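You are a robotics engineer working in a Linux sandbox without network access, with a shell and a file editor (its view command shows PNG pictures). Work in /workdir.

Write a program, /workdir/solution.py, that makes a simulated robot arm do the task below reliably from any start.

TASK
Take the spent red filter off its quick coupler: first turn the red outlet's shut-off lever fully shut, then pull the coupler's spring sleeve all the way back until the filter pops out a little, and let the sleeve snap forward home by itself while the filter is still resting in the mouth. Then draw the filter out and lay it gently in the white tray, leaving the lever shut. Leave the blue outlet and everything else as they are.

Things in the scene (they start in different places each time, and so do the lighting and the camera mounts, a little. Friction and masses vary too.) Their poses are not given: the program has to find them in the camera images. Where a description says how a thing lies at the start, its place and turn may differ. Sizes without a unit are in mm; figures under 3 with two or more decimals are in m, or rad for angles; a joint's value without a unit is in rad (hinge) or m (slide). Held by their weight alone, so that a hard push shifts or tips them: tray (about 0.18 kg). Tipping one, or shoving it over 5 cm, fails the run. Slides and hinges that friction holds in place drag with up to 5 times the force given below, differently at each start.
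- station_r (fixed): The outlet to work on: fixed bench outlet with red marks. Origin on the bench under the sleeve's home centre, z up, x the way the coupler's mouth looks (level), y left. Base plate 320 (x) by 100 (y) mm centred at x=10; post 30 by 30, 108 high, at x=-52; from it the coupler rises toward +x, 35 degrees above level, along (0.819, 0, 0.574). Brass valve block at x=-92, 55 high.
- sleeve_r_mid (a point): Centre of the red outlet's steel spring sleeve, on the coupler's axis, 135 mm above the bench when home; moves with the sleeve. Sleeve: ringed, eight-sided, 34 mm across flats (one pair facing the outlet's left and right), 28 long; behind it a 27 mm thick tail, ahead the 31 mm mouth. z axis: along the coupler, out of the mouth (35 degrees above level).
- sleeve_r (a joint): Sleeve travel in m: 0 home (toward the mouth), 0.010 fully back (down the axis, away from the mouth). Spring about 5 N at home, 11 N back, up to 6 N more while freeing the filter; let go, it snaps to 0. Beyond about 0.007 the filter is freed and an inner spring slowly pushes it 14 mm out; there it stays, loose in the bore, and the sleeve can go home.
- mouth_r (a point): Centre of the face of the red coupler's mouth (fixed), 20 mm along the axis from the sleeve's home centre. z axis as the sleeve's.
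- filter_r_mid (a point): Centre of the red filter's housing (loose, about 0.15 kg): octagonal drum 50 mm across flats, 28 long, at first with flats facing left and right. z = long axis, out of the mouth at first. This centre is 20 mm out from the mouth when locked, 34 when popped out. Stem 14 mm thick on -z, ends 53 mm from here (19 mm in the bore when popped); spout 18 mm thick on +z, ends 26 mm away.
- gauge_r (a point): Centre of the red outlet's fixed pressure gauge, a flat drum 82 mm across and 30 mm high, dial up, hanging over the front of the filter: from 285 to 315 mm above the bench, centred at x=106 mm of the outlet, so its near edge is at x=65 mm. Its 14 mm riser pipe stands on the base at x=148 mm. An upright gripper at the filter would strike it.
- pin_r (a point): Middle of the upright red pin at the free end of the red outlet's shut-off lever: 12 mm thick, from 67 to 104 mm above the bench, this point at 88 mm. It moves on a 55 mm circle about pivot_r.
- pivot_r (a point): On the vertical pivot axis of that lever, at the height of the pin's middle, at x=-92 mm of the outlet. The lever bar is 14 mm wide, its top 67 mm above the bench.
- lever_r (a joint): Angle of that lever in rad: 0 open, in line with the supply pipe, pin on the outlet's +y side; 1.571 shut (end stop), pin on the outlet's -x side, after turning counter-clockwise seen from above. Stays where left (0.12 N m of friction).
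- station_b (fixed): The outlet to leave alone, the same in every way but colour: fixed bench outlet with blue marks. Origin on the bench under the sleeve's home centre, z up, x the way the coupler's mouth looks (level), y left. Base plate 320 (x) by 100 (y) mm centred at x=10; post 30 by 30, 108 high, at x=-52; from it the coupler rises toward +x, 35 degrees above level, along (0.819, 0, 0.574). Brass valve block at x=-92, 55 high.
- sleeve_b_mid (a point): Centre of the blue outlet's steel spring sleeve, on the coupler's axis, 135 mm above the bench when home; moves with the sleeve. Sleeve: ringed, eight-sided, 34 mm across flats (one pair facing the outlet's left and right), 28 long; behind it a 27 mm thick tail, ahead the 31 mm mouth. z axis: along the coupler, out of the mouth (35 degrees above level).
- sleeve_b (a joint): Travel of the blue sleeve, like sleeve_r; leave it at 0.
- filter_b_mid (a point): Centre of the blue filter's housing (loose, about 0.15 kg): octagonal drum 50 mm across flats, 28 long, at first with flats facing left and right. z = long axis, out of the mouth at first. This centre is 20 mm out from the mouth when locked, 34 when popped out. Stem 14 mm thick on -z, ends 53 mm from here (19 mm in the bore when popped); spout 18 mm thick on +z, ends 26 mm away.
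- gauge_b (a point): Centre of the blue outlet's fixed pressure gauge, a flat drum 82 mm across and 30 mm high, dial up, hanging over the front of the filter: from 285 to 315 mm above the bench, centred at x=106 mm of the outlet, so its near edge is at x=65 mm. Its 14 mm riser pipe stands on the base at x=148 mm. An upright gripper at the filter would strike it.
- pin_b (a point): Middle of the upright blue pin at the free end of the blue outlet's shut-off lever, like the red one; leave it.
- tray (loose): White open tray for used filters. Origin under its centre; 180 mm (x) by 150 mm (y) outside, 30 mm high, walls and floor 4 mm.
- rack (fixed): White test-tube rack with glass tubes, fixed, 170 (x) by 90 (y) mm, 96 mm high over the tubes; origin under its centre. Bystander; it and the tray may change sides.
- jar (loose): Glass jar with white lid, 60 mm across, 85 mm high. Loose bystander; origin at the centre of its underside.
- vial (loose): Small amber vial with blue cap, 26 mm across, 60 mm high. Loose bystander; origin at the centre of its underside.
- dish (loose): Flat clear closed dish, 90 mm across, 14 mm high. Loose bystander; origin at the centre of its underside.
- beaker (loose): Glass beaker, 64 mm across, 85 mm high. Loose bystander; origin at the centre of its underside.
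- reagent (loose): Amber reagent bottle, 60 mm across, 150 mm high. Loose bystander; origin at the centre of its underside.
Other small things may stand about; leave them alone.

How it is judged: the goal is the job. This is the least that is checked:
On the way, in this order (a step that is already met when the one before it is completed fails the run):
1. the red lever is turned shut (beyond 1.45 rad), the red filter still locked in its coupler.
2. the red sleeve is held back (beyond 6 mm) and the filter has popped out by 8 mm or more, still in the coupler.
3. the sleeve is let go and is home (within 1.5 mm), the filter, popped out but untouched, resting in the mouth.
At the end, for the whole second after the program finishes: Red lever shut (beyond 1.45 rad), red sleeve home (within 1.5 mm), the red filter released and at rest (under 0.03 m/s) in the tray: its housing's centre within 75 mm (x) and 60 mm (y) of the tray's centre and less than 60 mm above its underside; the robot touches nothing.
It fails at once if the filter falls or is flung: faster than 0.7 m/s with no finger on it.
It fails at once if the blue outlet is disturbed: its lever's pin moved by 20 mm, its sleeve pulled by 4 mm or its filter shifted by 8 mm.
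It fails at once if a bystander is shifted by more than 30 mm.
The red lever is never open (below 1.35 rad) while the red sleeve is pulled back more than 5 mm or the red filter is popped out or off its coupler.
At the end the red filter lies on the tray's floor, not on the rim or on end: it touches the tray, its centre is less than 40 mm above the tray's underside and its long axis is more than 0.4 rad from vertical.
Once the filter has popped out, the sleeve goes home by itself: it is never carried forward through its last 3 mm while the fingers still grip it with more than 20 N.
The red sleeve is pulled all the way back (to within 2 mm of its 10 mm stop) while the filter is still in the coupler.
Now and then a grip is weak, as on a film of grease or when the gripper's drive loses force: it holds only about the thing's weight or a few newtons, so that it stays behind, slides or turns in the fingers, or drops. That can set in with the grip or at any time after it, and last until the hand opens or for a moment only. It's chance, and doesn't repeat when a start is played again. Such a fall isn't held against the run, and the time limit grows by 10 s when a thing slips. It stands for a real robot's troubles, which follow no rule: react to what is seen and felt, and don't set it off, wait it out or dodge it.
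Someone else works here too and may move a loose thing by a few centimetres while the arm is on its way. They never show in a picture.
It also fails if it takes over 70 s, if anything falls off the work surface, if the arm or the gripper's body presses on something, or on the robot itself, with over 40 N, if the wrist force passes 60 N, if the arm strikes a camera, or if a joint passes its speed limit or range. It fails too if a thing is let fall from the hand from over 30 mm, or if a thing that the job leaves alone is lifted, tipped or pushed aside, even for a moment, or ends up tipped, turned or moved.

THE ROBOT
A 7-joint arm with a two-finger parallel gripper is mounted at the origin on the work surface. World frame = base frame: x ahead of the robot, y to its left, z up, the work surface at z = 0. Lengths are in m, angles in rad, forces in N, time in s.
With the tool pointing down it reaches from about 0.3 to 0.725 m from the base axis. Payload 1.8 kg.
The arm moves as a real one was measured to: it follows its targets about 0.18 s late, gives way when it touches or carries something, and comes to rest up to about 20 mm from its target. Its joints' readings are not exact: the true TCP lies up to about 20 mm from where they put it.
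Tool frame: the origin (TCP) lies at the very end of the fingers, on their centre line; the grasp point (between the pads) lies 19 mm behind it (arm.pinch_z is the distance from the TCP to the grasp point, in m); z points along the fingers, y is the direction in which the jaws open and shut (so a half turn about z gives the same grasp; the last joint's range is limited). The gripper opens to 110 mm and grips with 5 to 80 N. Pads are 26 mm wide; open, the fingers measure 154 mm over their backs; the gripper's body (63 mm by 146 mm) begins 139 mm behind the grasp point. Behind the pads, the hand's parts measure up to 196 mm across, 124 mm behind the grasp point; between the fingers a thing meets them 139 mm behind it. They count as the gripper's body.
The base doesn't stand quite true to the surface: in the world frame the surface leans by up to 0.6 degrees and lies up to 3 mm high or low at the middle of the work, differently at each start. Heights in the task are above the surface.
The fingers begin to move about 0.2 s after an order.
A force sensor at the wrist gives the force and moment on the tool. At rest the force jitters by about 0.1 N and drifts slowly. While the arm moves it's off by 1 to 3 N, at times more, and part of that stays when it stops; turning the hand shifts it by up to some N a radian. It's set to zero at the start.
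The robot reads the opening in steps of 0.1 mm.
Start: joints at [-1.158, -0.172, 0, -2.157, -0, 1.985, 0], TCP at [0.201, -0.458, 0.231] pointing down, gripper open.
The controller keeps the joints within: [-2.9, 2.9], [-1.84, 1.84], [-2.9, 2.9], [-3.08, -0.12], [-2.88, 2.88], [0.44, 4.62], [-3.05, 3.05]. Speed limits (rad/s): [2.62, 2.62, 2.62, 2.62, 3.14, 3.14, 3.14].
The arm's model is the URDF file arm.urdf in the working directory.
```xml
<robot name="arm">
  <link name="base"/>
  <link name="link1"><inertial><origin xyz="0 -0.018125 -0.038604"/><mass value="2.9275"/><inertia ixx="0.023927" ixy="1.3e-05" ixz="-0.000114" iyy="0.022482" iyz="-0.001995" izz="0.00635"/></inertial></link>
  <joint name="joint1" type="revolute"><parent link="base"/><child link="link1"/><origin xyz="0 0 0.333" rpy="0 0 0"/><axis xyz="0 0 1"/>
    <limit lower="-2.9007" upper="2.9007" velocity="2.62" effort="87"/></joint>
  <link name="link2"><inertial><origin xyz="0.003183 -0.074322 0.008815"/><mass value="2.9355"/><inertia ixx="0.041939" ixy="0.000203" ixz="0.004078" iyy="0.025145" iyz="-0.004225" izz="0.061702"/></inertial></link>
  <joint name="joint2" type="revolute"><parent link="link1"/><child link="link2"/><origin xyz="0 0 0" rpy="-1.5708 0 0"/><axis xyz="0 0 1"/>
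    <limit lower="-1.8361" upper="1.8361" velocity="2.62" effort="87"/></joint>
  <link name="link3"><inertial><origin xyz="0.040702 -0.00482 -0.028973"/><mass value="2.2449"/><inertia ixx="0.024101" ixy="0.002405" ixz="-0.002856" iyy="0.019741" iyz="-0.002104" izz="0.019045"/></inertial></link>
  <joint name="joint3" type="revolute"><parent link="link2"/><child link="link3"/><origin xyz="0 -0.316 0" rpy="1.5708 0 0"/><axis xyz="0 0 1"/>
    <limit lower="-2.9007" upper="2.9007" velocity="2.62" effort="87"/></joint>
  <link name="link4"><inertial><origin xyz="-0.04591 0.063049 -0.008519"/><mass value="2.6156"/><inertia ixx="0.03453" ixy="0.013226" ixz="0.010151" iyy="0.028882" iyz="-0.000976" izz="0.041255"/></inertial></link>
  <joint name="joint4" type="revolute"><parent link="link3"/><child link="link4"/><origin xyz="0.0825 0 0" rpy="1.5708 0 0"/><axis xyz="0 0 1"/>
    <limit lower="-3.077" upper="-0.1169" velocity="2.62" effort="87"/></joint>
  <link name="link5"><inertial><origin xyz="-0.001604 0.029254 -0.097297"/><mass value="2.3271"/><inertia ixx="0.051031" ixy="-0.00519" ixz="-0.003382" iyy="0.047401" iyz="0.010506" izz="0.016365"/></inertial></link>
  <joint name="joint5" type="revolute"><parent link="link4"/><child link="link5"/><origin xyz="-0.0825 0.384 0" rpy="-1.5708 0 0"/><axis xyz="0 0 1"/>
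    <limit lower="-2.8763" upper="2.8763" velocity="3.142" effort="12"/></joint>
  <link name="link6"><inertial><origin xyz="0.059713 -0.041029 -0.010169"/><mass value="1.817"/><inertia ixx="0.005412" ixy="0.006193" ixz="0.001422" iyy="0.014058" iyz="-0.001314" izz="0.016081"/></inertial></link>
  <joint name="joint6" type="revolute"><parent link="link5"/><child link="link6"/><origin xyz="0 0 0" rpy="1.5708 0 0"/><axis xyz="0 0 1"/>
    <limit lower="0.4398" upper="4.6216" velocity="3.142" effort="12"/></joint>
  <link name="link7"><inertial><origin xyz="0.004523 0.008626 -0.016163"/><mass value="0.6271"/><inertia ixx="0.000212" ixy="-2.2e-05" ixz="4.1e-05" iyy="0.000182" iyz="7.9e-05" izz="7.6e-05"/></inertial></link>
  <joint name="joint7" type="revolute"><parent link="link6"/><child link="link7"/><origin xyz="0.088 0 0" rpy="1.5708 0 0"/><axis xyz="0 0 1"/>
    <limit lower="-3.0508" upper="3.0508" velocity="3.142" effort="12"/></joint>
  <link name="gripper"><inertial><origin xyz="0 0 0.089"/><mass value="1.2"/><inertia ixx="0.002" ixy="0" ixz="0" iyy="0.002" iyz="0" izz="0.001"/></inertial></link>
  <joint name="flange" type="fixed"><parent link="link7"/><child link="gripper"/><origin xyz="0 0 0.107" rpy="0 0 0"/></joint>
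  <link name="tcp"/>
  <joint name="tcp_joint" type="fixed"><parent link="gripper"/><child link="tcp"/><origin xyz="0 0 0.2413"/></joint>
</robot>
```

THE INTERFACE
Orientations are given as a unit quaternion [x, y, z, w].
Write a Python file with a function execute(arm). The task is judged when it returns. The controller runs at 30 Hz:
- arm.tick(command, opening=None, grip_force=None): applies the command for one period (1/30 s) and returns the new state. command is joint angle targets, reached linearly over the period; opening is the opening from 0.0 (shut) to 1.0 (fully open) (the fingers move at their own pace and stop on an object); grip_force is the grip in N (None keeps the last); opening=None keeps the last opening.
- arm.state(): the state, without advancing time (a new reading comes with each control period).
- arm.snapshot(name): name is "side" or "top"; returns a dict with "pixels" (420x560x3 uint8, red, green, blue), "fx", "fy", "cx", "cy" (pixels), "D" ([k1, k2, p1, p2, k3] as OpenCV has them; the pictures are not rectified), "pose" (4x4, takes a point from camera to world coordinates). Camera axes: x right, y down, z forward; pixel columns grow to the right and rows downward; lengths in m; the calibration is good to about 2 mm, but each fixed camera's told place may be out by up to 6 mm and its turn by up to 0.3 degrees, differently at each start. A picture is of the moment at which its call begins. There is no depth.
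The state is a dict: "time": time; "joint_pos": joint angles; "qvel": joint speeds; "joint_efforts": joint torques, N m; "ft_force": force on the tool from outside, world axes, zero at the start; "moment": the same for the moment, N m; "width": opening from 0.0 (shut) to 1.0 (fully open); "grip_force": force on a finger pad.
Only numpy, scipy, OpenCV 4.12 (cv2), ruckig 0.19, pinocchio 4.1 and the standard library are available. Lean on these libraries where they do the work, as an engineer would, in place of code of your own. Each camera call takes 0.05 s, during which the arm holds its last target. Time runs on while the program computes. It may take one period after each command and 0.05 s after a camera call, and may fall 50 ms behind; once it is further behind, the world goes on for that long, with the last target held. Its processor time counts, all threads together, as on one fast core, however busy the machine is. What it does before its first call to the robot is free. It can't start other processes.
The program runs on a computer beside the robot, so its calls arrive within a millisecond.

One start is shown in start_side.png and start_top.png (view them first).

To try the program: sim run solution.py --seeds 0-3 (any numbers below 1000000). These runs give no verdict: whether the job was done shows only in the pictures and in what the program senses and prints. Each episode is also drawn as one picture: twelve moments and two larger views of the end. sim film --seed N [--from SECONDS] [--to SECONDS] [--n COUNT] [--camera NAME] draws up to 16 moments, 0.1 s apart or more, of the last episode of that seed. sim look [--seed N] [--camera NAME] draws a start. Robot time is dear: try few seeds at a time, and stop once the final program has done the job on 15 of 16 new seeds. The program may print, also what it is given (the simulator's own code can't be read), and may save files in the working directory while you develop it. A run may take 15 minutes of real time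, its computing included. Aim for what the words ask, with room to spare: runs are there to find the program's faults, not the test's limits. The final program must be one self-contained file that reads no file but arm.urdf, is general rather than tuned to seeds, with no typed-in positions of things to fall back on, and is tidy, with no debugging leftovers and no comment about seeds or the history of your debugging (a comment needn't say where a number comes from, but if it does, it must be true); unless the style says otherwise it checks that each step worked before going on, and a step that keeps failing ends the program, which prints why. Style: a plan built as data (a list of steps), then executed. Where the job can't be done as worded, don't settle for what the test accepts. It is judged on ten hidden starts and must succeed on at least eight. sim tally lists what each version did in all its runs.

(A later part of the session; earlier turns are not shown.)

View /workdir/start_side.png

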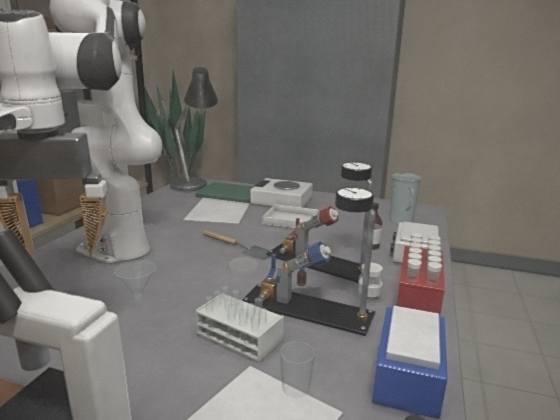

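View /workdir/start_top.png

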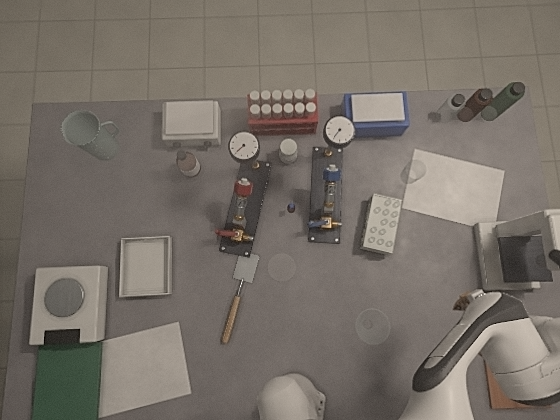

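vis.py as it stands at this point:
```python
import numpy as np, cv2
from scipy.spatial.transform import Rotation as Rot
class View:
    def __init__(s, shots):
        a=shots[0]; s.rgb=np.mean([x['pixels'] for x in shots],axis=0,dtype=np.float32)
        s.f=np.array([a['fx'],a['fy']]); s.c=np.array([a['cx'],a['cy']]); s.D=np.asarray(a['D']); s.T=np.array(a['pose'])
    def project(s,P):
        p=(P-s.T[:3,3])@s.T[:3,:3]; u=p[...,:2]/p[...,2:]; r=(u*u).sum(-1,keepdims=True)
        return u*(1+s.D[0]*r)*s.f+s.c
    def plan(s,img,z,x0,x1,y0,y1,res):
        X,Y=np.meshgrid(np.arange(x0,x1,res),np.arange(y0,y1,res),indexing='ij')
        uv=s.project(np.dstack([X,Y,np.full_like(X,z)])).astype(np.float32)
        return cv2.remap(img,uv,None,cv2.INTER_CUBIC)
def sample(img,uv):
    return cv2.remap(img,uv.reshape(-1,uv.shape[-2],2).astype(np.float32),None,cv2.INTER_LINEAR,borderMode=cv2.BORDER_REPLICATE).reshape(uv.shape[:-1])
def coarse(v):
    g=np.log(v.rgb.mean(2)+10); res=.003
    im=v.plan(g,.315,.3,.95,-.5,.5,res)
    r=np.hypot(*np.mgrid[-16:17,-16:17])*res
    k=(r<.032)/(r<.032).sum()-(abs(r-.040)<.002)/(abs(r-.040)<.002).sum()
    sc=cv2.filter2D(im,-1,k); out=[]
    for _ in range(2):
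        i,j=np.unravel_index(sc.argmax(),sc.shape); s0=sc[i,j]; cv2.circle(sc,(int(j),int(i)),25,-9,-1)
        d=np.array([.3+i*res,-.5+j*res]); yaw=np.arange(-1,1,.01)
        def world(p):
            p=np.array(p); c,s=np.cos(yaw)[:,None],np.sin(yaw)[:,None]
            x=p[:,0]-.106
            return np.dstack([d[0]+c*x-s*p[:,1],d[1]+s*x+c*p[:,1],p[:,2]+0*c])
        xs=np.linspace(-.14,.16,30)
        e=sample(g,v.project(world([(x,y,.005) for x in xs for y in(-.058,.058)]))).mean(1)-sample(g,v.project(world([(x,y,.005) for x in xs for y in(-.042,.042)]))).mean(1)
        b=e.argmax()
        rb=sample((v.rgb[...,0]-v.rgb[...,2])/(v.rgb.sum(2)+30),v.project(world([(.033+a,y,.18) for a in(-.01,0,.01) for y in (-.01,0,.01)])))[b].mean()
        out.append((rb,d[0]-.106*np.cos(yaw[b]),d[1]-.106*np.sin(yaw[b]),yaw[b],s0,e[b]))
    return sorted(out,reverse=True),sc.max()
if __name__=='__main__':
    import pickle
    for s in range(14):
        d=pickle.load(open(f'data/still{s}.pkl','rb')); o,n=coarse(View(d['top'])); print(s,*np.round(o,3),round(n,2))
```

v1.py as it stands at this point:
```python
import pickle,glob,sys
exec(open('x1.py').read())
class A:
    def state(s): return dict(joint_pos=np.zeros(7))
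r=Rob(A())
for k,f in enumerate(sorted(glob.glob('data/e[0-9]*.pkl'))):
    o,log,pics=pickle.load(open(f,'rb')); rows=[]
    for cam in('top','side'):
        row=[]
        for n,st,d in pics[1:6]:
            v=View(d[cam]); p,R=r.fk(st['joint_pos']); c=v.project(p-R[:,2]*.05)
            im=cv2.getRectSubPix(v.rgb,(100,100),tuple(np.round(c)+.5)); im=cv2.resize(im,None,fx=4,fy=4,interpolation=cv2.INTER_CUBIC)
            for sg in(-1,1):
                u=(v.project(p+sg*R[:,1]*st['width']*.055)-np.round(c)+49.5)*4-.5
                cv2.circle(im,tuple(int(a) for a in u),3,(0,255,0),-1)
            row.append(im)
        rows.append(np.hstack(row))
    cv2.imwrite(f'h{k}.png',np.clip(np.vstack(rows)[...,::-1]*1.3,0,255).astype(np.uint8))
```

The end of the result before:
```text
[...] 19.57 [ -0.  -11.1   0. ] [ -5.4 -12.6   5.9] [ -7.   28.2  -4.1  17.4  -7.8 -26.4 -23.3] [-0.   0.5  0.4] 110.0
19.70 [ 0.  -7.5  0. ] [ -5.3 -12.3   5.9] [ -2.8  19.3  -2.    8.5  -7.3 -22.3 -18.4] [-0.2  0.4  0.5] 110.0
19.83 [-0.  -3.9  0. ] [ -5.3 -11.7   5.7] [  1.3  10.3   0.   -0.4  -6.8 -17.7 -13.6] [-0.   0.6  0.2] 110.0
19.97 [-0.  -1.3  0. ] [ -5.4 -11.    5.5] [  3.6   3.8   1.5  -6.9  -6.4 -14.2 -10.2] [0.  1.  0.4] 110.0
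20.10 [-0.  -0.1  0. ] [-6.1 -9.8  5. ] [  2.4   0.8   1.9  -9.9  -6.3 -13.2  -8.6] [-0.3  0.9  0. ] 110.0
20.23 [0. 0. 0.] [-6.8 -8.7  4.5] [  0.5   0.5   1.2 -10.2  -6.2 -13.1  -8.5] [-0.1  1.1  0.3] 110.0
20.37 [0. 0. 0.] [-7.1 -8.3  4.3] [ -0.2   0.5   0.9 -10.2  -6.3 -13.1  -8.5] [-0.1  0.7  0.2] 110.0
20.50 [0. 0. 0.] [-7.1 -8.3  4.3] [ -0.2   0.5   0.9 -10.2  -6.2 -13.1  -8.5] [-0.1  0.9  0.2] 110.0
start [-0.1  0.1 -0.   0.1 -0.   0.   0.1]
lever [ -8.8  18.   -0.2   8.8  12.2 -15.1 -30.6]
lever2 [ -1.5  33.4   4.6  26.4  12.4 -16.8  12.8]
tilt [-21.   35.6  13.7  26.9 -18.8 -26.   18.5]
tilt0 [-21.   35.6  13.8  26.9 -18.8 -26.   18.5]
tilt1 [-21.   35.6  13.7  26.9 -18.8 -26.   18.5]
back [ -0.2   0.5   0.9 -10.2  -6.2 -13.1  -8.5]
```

```bash
cd /workdir; cat > p_vision.py <<'E'
# ---------------------------------------------------------------- geometry

def frame(xyz=(0, 0, 0), rotvec=(0, 0, 0)):
    T = np.eye(4)
    T[:3, :3] = pin.exp3(np.asarray(rotvec, float))
    T[:3, 3] = xyz
    return T


def apply(T, points):
    return np.asarray(points) @ T[:3, :3].T + T[:3, 3]


def box(xs, ys, zs):
    return np.array([(x, y, z) for x in xs for y in ys for z in zs])


def prism(radius, zs, sides=24):
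    angles = (np.arange(sides) + 0.5) * 2 * np.pi / sides
    return np.array([(radius * np.cos(a), radius * np.sin(a), z) for a in angles for z in zs])


def tool(xyz, yaw=0.0, tilt=0.0):
    """Tool pose: fingers down, turned by yaw, their tips then swung forward by tilt."""
    return frame(xyz, (0, 0, yaw)) @ frame(rotvec=(0, -tilt, 0)) @ frame(rotvec=(np.pi, 0, 0))


def heading(T):
    return np.arctan2(T[1, 0], T[0, 0])


def wrap(angle, period=2 * np.pi):
    return (angle + period / 2) % period - period / 2


# The outlet, in its own frame. COUPLER has its z on the coupler's axis and its origin at the sleeve's home.
SLOPE = np.radians(35)
COUPLER = frame((0, 0, 0.135), (0, np.pi / 2 - SLOPE, 0))
FILTER_LOCKED, FILTER_POPPED = 0.040, 0.054
HOUSING = prism(0.025 / np.cos(np.pi / 8), (-0.014, 0.014), 8)
PLATE = box((-0.15, 0.17), (-0.05, 0.05), (0, 0.008))
GAUGE_CENTRE = np.array([0.106, 0, 0.315])
GAUGE = prism(0.041, (-0.03, 0)) + GAUGE_CENTRE
DIAL = prism(0.037, (0.001,)) + GAUGE_CENTRE
PIVOT, LEVER_RADIUS, PIN_HEIGHT = np.array([-0.092, 0, 0]), 0.055, 0.088

# The hand, in the tool frame. A finger is a wedge: (z, thickness) along its back.
MAX_OPENING = 0.110
FINGER_PROFILE = ((0, 0.002), (-0.04, 0.020), (-0.085, 0.035), (-0.118, 0.038))
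HAND_BODY = box((-0.035, 0.035), (-0.098, 0.098), (-0.118, -0.24))


def fingers(opening):
    return [np.array([(x, side * (opening / 2 + y), z)
                      for z, thickness in FINGER_PROFILE for y in (0, thickness) for x in (-0.013, 0.013)])
            for side in (-1, 1)]


def pin_point(angle, z=PIN_HEIGHT):
    return PIVOT + (-LEVER_RADIUS * np.sin(angle), LEVER_RADIUS * np.cos(angle), z)


class Kinematics:
    def __init__(self):
        self.model = pin.buildModelFromUrdf("arm.urdf")
        self.data = self.model.createData()
        self.tcp = self.model.getFrameId("tcp")
        self.low = self.model.lowerPositionLimit + 0.04
        self.high = self.model.upperPositionLimit - 0.04

    def forward(self, q):
        pin.framesForwardKinematics(self.model, self.data, q)
        return self.data.oMf[self.tcp].homogeneous.copy()

    def inverse(self, T, q):
        """Joints near q that reach T, with the elbow eased toward upright."""
        q = q.copy()
        q[2] -= np.clip(0.1 * q[2], -0.01, 0.01)
        weight = np.array([1, 1, 0.02, 1, 1, 1, 1])
        for _ in range(12):
            error = pose_error(T, self.forward(q))
            if np.abs(error).max() < 1e-5:
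                break
            J = pin.computeFrameJacobian(self.model, self.data, q, self.tcp, pin.LOCAL_WORLD_ALIGNED)
            q += weight * (J.T @ np.linalg.solve((J * weight) @ J.T + 1e-5 * np.eye(6), error))
            q = np.clip(q, self.low, self.high)
        return q


def pose_error(goal, T):
    return np.r_[goal[:3, 3] - T[:3, 3], pin.log3(goal[:3, :3] @ T[:3, :3].T)]


def displaced(T, delta):
    moved = frame(T[:3, 3] + delta[:3], delta[3:])
    moved[:3, :3] = moved[:3, :3] @ T[:3, :3]
    return moved


# ---------------------------------------------------------------- vision

class Picture:
    """One camera picture, split into the channels in which the things stand out."""

    def __init__(self, camera, shots):
        shot = shots[0]
        self.camera, self.pose = camera, np.array(shot["pose"])
        self.focal = np.array([shot["fx"], shot["fy"]])
        self.centre = np.array([shot["cx"], shot["cy"]])
        self.distortion = np.array(shot["D"])
        r, g, b = cv2.split(np.mean([s["pixels"] for s in shots], axis=0, dtype=np.float32))
        self.light = (r + g + b) / 3
        self.log_light = np.log(self.light + 10)
        self.red = r - g - np.maximum(g - b, 0)
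        self.blue = b - r
        self.orange = np.minimum(r - b, 3 * (g - b))

    def project(self, points, pose):
        local = (np.asarray(points) - pose[:3, 3]) @ pose[:3, :3]
        xy = local[..., :2] / local[..., 2:]
        r2 = (xy ** 2).sum(-1, keepdims=True)
        k1, k2, _, _, k3 = self.distortion
        return xy * (1 + r2 * (k1 + r2 * (k2 + r2 * k3))) * self.focal + self.centre


def sample(image, uv):
    grid = uv.reshape(-1, uv.shape[-2], 2).astype(np.float32)
    return cv2.remap(image, grid, None, cv2.INTER_LINEAR, borderMode=cv2.BORDER_REPLICATE).reshape(uv.shape[:-1])


def silhouette(shape, outlines):
    """Mask of the convex hulls of sets of pixel positions."""
    mask = np.zeros(shape, np.uint8)
    for uv in outlines:
        cv2.fillConvexPoly(mask, cv2.convexHull(np.int32(np.round(uv * 16))), 255, cv2.LINE_AA, 4)
    return mask.astype(np.float32) / 255


def plan_grid(xs, ys, z):
    x, y = np.meshgrid(xs, ys, indexing="ij")
    return np.dstack([x, y, np.full_like(x, z)])


@dataclass
class Part:
    """A convex piece whose outline shows as a drop of at least `contrast` in `image`."""
    vertices: np.ndarray
    image: np.ndarray
    contrast: float


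@dataclass
class Sighting:
    """A rigid body in one picture; `pose` gives the body's pose from the scene's parameters."""
    picture: Picture
    pose: Callable
    parts: list
    covers: tuple = ()
    points: np.ndarray = None
    normals: np.ndarray = None
    pixels: np.ndarray = None
    share: float = 0.0


class Scene:
    """Least-squares estimate of the outlets' poses and of the errors of bench, cameras and joint readings."""

    OUTLET = {"red": slice(0, 3), "blue": slice(3, 6)}
    BENCH = slice(6, 9)
    CAMERA = {"top": slice(9, 15), "side": slice(15, 21)}
    JOINTS = slice(21, 28)
    SIGMA = np.r_[[0.05, 0.05, 0.2] * 2, 0.003, 0.006, 0.006, ([0.0035] * 3 + [0.003] * 3) * 2, [0.012] * 7]

    def __init__(self, kinematics):
        self.kinematics = kinematics
        self.x = np.zeros(len(self.SIGMA))
        self.prior = self.x.copy()
        self.sightings = []

    def bench(self, x=None):
        height, roll, pitch = (self.x if x is None else x)[self.BENCH]
        return frame((0.5, 0, height), (roll, pitch, 0)) @ frame((-0.5, 0, 0))

    def outlet(self, colour="red", x=None):
        px, py, yaw = (self.x if x is None else x)[self.OUTLET[colour]]
        return self.bench(x) @ frame((px, py, 0), (0, 0, yaw))

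    def hand(self, q, x=None):
        return self.kinematics.forward(q + (self.x if x is None else x)[self.JOINTS])

    def project(self, picture, points, x=None):
        error = (self.x if x is None else x)[self.CAMERA[picture.camera]]
        return picture.project(points, displaced(picture.pose, error))

    def match(self, sighting, reach, shift=(0, 0)):
        """Pair points of the body's outline with the nearest strong edges, up to `reach` pixels away."""
        T = sighting.pose(self.x)

        def pixels(points):
            return self.project(sighting.picture, apply(T, points)) + shift

        steps = np.arange(-reach - 1, reach + 1.01, 0.25)
        found, total = [], 0
        for part in sighting.parts:
            uv = pixels(part.vertices)
            hull = cv2.convexHull(uv.astype(np.float32), returnPoints=False).ravel()
            ring = np.r_[hull, hull[0]]
            edges = np.diff(uv[ring], axis=0)
            run = np.r_[0, np.cumsum(np.linalg.norm(edges, axis=1))]
            at = np.arange(0.5, run[-1], 2.0)
            points = np.column_stack([np.interp(at, run, c) for c in part.vertices[ring].T])
            normals = edges[np.searchsorted(run, at) - 1] @ np.array([[0, -1], [1, 0]])
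            normals /= np.linalg.norm(normals, axis=1, keepdims=True)
            start = pixels(points)
            clear = np.ones(len(at), bool)
            for cover in sighting.covers:
                if cover is not part.vertices:
                    outline = cv2.convexHull(pixels(cover).astype(np.float32))
                    clear &= [cv2.pointPolygonTest(outline, tuple(p), True) < -1.5 for p in start]
            profile = gaussian_filter1d(sample(part.image, start[:, None] + steps[:, None] * normals[:, None]), 2)
            drop = profile[:, :-8] - profile[:, 8:]
            best = (drop * (1 - 0.3 * (steps[4:-4] / reach) ** 2)).argmax(1)
            good = clear & (drop[np.arange(len(at)), best] > part.contrast) & (best > 0) & (best < drop.shape[1] - 1)
            found.append((points[good], normals[good], (start + steps[4 + best, None] * normals)[good]))
            total += clear.sum()
        sighting.points, sighting.normals, sighting.pixels = (np.concatenate(c) for c in zip(*found))
        sighting.share = len(sighting.points) / max(total, 1)

    def misfit(self, sighting, x):
        uv = self.project(sighting.picture, apply(sighting.pose(x), sighting.points), x)
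        return ((uv - sighting.pixels) * sighting.normals).sum(1)

    def solve(self, scale):
        def residuals(x):
            error = np.concatenate([self.misfit(s, x) for s in self.sightings])
            robust = np.sign(error) * scale * np.sqrt(np.log1p((error / scale) ** 2))
            return np.r_[robust, (x - self.prior) / self.SIGMA]

        self.x = least_squares(residuals, self.x, x_scale=self.SIGMA, method="lm", ftol=1e-3, max_nfev=150).x

    def add(self, sightings, shifts):
        """Take new sightings into the estimate; returns the share of each outline that then fits."""
        self.sightings += sightings
        for reach, scale in ((4, 5.0), (3, 1.0), (2, 0.7)):
            for sighting, shift in zip(sightings, shifts):
                self.match(sighting, reach, shift)
            shifts = np.zeros_like(shifts)
            self.solve(scale)
        return [s.share * np.sum(np.abs(self.misfit(s, self.x)) < 1) / max(len(s.points), 1) for s in sightings]

    def best_shift(self, picture, image, outlines, reach):
        """The shift in pixels that best lays the silhouette of some bodies on the bright parts of `image`."""
        uv = [self.project(picture, points) for points in outlines]
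        low = np.floor(np.min(np.concatenate(uv), 0)) - 4
        size = (np.ceil(np.max(np.concatenate(uv), 0)) + 4 - low).astype(int)
        template = silhouette(size[::-1], [p - low for p in uv])
        window = cv2.getRectSubPix(image, tuple(int(s) for s in size + 2 * reach), tuple(low + (size - 1) / 2))
        _, score, _, at = cv2.minMaxLoc(cv2.matchTemplate(window, template, cv2.TM_CCOEFF_NORMED))
        return np.array(at, float) - reach, score


def guess_outlets(scene, top):
    """Find the two white dials in the top picture, then the way each base plate lies under its dial."""
    step = 0.003
    grid = plan_grid(np.arange(0.3, 0.95, step), np.arange(-0.55, 0.55, step), GAUGE_CENTRE[2])
    radius = np.hypot(*np.mgrid[-16:17, -16:17]) * step
    face, rim = radius < 0.032, np.abs(radius - 0.040) < 0.002
    score = cv2.filter2D(sample(top.log_light, scene.project(top, grid)), -1, face / face.sum() - rim / rim.sum())
    flank = np.linspace(-0.14, 0.16, 30)
    probes = [box(flank, (-y, y), (0.005,)) for y in (0.058, 0.042)]
    housing = apply(COUPLER, HOUSING * 0.5 + (0, 0, FILTER_LOCKED))
    guesses = []
    for _ in range(2):
        i, j = np.unravel_index(score.argmax(), score.shape)
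        if score[i, j] < 0.5:
            raise StepFailed("the two gauges are not to be seen")
        cv2.circle(score, (int(j), int(i)), 25, -1, -1)
        poses = [frame(grid[i, j], (0, 0, yaw)) @ frame(-GAUGE_CENTRE) for yaw in np.arange(-1.3, 1.3, 0.015)]
        outside, inside = (sample(top.log_light, scene.project(top, [apply(T, p) for T in poses])).mean(1)
                           for p in probes)
        T = poses[np.argmax(outside - inside)]
        redness = sample(top.red - top.blue, scene.project(top, apply(T, housing))).mean()
        guesses.append((redness, T[0, 3], T[1, 3], heading(T)))
    blue, red = sorted(guesses)
    if red[0] - blue[0] < 20:
        raise StepFailed("the red outlet can't be told from the blue one")
    return {"red": red[1:], "blue": blue[1:]}


def fit_outlets(scene, pictures):
    sightings, shifts = [], []
    for colour, guess in guess_outlets(scene, pictures["top"]).items():
        scene.x[scene.OUTLET[colour]] = scene.prior[scene.OUTLET[colour]] = guess
        housing = apply(COUPLER, HOUSING + (0, 0, FILTER_LOCKED))
        for picture in pictures.values():
            parts = [Part(PLATE, -picture.light, 10), Part(GAUGE, -picture.light, 10), Part(DIAL, picture.light, 30),
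                     Part(housing, getattr(picture, colour), 10)]
            sightings.append(Sighting(picture, partial(scene.outlet, colour), parts))
            shifts.append(scene.best_shift(picture, picture.light, [apply(scene.outlet(colour), DIAL)], 8)[0])
    return scene.add(sightings, shifts)


def fit_hand(scene, pictures, q, opening):
    """Take the fingers' outlines into the estimate; returns the share of them that fits, for each camera."""
    pair = fingers(opening)
    tips = [apply(scene.hand(q), finger[finger[:, 2] > -0.1]) for finger in pair]
    sightings, shifts = [], []
    for picture in pictures.values():
        parts = [Part(finger, picture.orange, 9) for finger in pair]
        sightings.append(Sighting(picture, partial(scene.hand, q), parts, (*pair, HAND_BODY)))
        shifts.append(scene.best_shift(picture, np.clip(picture.orange, 10, 35), tips, 14)[0])
    return scene.add(sightings, shifts)
E
cat > p_head.py <<'E'
from dataclasses import dataclass
from functools import partial
from typing import Callable

import cv2
import numpy as np
import pinocchio as pin
import ruckig
from scipy.ndimage import gaussian_filter1d
from scipy.optimize import least_squares

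cv2.setNumThreads(1)


class StepFailed(Exception):
    pass


E
cat > dv.py <<'E'
import pickle,glob,sys,time,os
os.environ['OMP_NUM_THREADS']='1';os.environ['OPENBLAS_NUM_THREADS']='1'
exec(open('p_head.py').read()+open('p_vision.py').read())
np.set_printoptions(linewidth=200,suppress=True,precision=2)
K=Kinematics()
def pics(d): return {c:Picture(c,d[c]) for c in('top','side')}
def draw(sc,s,rgb,size=130,z=4):
    T=s.pose(sc.x); allv=np.concatenate([sc.project(s.picture,apply(T,p.vertices)) for p in s.parts]); c=np.round((allv.min(0)+allv.max(0))/2)
    im=cv2.resize(cv2.getRectSubPix(rgb,(size+1,size+1),tuple(c))[...,::-1],None,fx=z,fy=z,interpolation=cv2.INTER_CUBIC)
    f=lambda u:(u-c+size/2+.5)*z-.5
    for p in s.parts: cv2.polylines(im,[cv2.convexHull(np.int32(f(sc.project(s.picture,apply(T,p.vertices)))*16))],True,(0,255,0),1,cv2.LINE_AA,4)
    for u in f(s.pixels): cv2.circle(im,tuple(np.int32(np.round(u))),1,(255,0,255),-1)
    return im
E
cat > v3.py <<'E'
exec(open('dv.py').read())
ims=[]
for s in range(14):
    d=pickle.load(open(f'data/still{s}.pkl','rb')); sc=Scene(K); t=time.process_time()
    sh=fit_outlets(sc,pics(d)); print(s,'%.2f'%(time.process_time()-t),np.array(sh),(sc.x-sc.prior)[:21]*1e3)
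    if s in(0,5,6): ims.append(np.hstack([draw(sc,g,d[g.picture.camera][0]['pixels'],160,3) for g in sc.sightings]))
cv2.imwrite('o.png',np.vstack(ims))
ims=[]
for f in sorted(glob.glob('data/e[0-9]*.pkl')):
    o,log,P=pickle.load(open(f,'rb')); sc=Scene(K); fit_outlets(sc,pics(P[0][2])); x0=sc.x.copy(); row=[]
    for k in (3,5,6,1):
        n,st,d=P[k]; sc.x=x0.copy(); sc.sightings=sc.sightings[:4];t=time.process_time()
        pp=pics(d)
        if k==1: del pp['top']
        sh=fit_hand(sc,pp,st['joint_pos'],st['width']*.11)
        print(n,'%.2f'%(time.process_time()-t),np.array(sh),(sc.hand(st['joint_pos'])-K.forward(st['joint_pos']))[:3,3]*1e3,sc.x[21:]*1e3)
        if k!=6: row+=[draw(sc,g,d[g.picture.camera][0]['pixels'],80,5) for g in sc.sightings[4:]]
    ims.append(np.hstack(row))
cv2.imwrite('h0.png',np.vstack(ims))
E
python3 v3.py
```

View /workdir/o.png

View /workdir/h0.png

```text
0 0.32 [0.88 0.73 0.91 0.72] [ -4.56   3.78 -28.21  -3.97   4.61  -8.22   2.1    6.26   3.09  -0.57  -0.05  -3.32   0.29   1.57   0.28   0.6    0.02   0.46  -1.56  -1.44  -0.75]
1 0.25 [0.87 0.7  0.89 0.69] [  2.63  -4.24 -21.64   2.5   -1.25 -12.03   0.04   2.13   6.4    2.67  -3.15  -2.67  -1.79  -1.22  -0.51  -2.7    3.18   2.62   1.52  -0.8    1.31]
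2 0.25 [0.83 0.69 0.84 0.66] [  0.51   6.77 -16.11  -1.34   5.57  -6.71   0.43   5.63  -1.39  -1.34   0.93  -2.91   1.39  -0.15   0.42   1.34  -0.99   2.32  -0.52   2.23  -1.07]
3 0.25 [0.86 0.7  0.85 0.64] [  1.7    8.57 -34.67   2.73   8.13 -34.38  -1.05  -0.32  -6.02   0.51   2.24  -3.38   2.98   0.15   0.33  -0.54  -2.32   4.81   1.95   2.66   0.95]
4 0.23 [0.86 0.66 0.89 0.78] [  1.15  -1.22  29.35   0.67   1.87 -20.47   1.42  -0.66   5.61   1.51   0.02  -1.49   0.29   0.01   1.46  -1.53  -0.03  -0.43  -0.46  -2.1   -0.27]
5 0.25 [0.92 0.61 0.92 0.61] [ 3.63  0.88 12.54  1.79  4.81 -6.9  -0.55  9.29  0.24 -0.24 -1.14 -0.02  1.15 -0.92  1.99  0.21  1.11  0.77 -3.53  1.18 -2.59]
6 0.26 [0.89 0.73 0.87 0.77] [  0.27   6.87 -19.41   0.78   8.93 -23.05   1.69   0.71   4.67   0.2    2.1   -3.28   2.52  -1.18  -0.51  -0.21  -2.17   0.98  -0.84   0.57   1.47]
7 0.24 [0.89 0.77 0.81 0.57] [ -0.91   5.61  -6.8   -2.79   6.42 -18.28   1.93   7.89  -4.03  -0.06   0.86  -4.08   0.87   1.7    0.4    0.08  -0.9    1.45  -1.3    0.35  -0.11]
8 0.26 [0.92 0.68 0.86 0.79] [-0.15 -1.42 26.45 -0.76 -0.78 16.94  1.02  0.53  3.01  0.6   0.51 -3.11 -0.43  0.72  0.55 -0.6  -0.5   1.72  1.93 -0.93  0.11]
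9 0.28 [0.9  0.62 0.9  0.5 ] [ -4.49   5.6  -32.43  -6.07   3.78 -11.17  -0.34  -0.74   7.08  -2.59  -1.85  -2.18   3.16   1.08   1.36   2.65   1.81   2.63  -2.01  -0.46  -4.1 ]
10 0.27 [0.88 0.55 0.87 0.75] [ -0.17   5.85 -10.04   0.31   7.06 -13.21   2.77   6.54   6.37   0.5    1.75  -2.02   0.43  -0.4    1.25  -0.52  -1.79  -1.75  -2.45  -1.64  -0.18]
11 0.22 [0.89 0.81 0.87 0.62] [  4.13   1.27 -30.19   6.51  -2.44  15.93   0.56  -1.9   -3.27   2.17  -0.79  -0.39   0.71  -0.75  -0.28  -2.22   0.79  -0.38  -0.94   0.4    1.68]
12 0.28 [0.9  0.8  0.85 0.68] [ -2.45  -1.29  12.03  -2.18   2.64 -13.27   2.09  -0.34  -5.82  -0.5    1.85  -1.56  -2.     2.85   2.24   0.54  -1.86  -1.29   2.12  -1.19  -1.95]
13 0.24 [0.88 0.66 0.84 0.69] [ -5.15   3.24 -14.75  -5.33   3.76 -31.13   2.52   3.28   7.19  -0.89  -1.09  -4.22   0.6    1.6   -0.13   0.92   1.07   0.8   -1.42  -2.17  -0.96]
tilt 0.11 [0.71 0.94] [-2.76 -4.3  -7.27] [-2.1   9.76 -5.3  -5.1  12.24 -4.68 10.81]
tilt1 0.11 [0.97 0.88] [-3.33 -2.86 -7.78] [ 0.18 11.1  -3.36 -5.32 10.81 -2.96  8.14]
back 0.11 [0.91 0.89] [-2.88 -3.58 -6.98] [-0.52  9.25 -4.39 -5.12 10.69 -4.02  8.45]
lever 0.09 [0.67] [-5.33 -4.13 -5.89] [ -0.9    4.21   0.8  -10.06  -1.99  -3.07  -1.25]
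tilt 0.11 [0.77 0.83] [-1.94 11.09 -7.36] [  4.47   3.97   0.12  -9.86  14.11 -14.87  12.63]
tilt1 0.11 [0.9  0.85] [-1.89 11.1  -7.61] [  4.64   3.93   0.67 -10.69  14.96 -13.21  13.98]
back 0.11 [0.88 0.87] [-1.95 10.32 -7.39] [  4.67   2.96   1.08 -11.53  14.84 -10.28  14.66]
lever 0.10 [0.69] [-3.79  3.62 -6.97] [ 1.35 10.16  2.6  -5.13 -2.59 -1.57  1.3 ]
```

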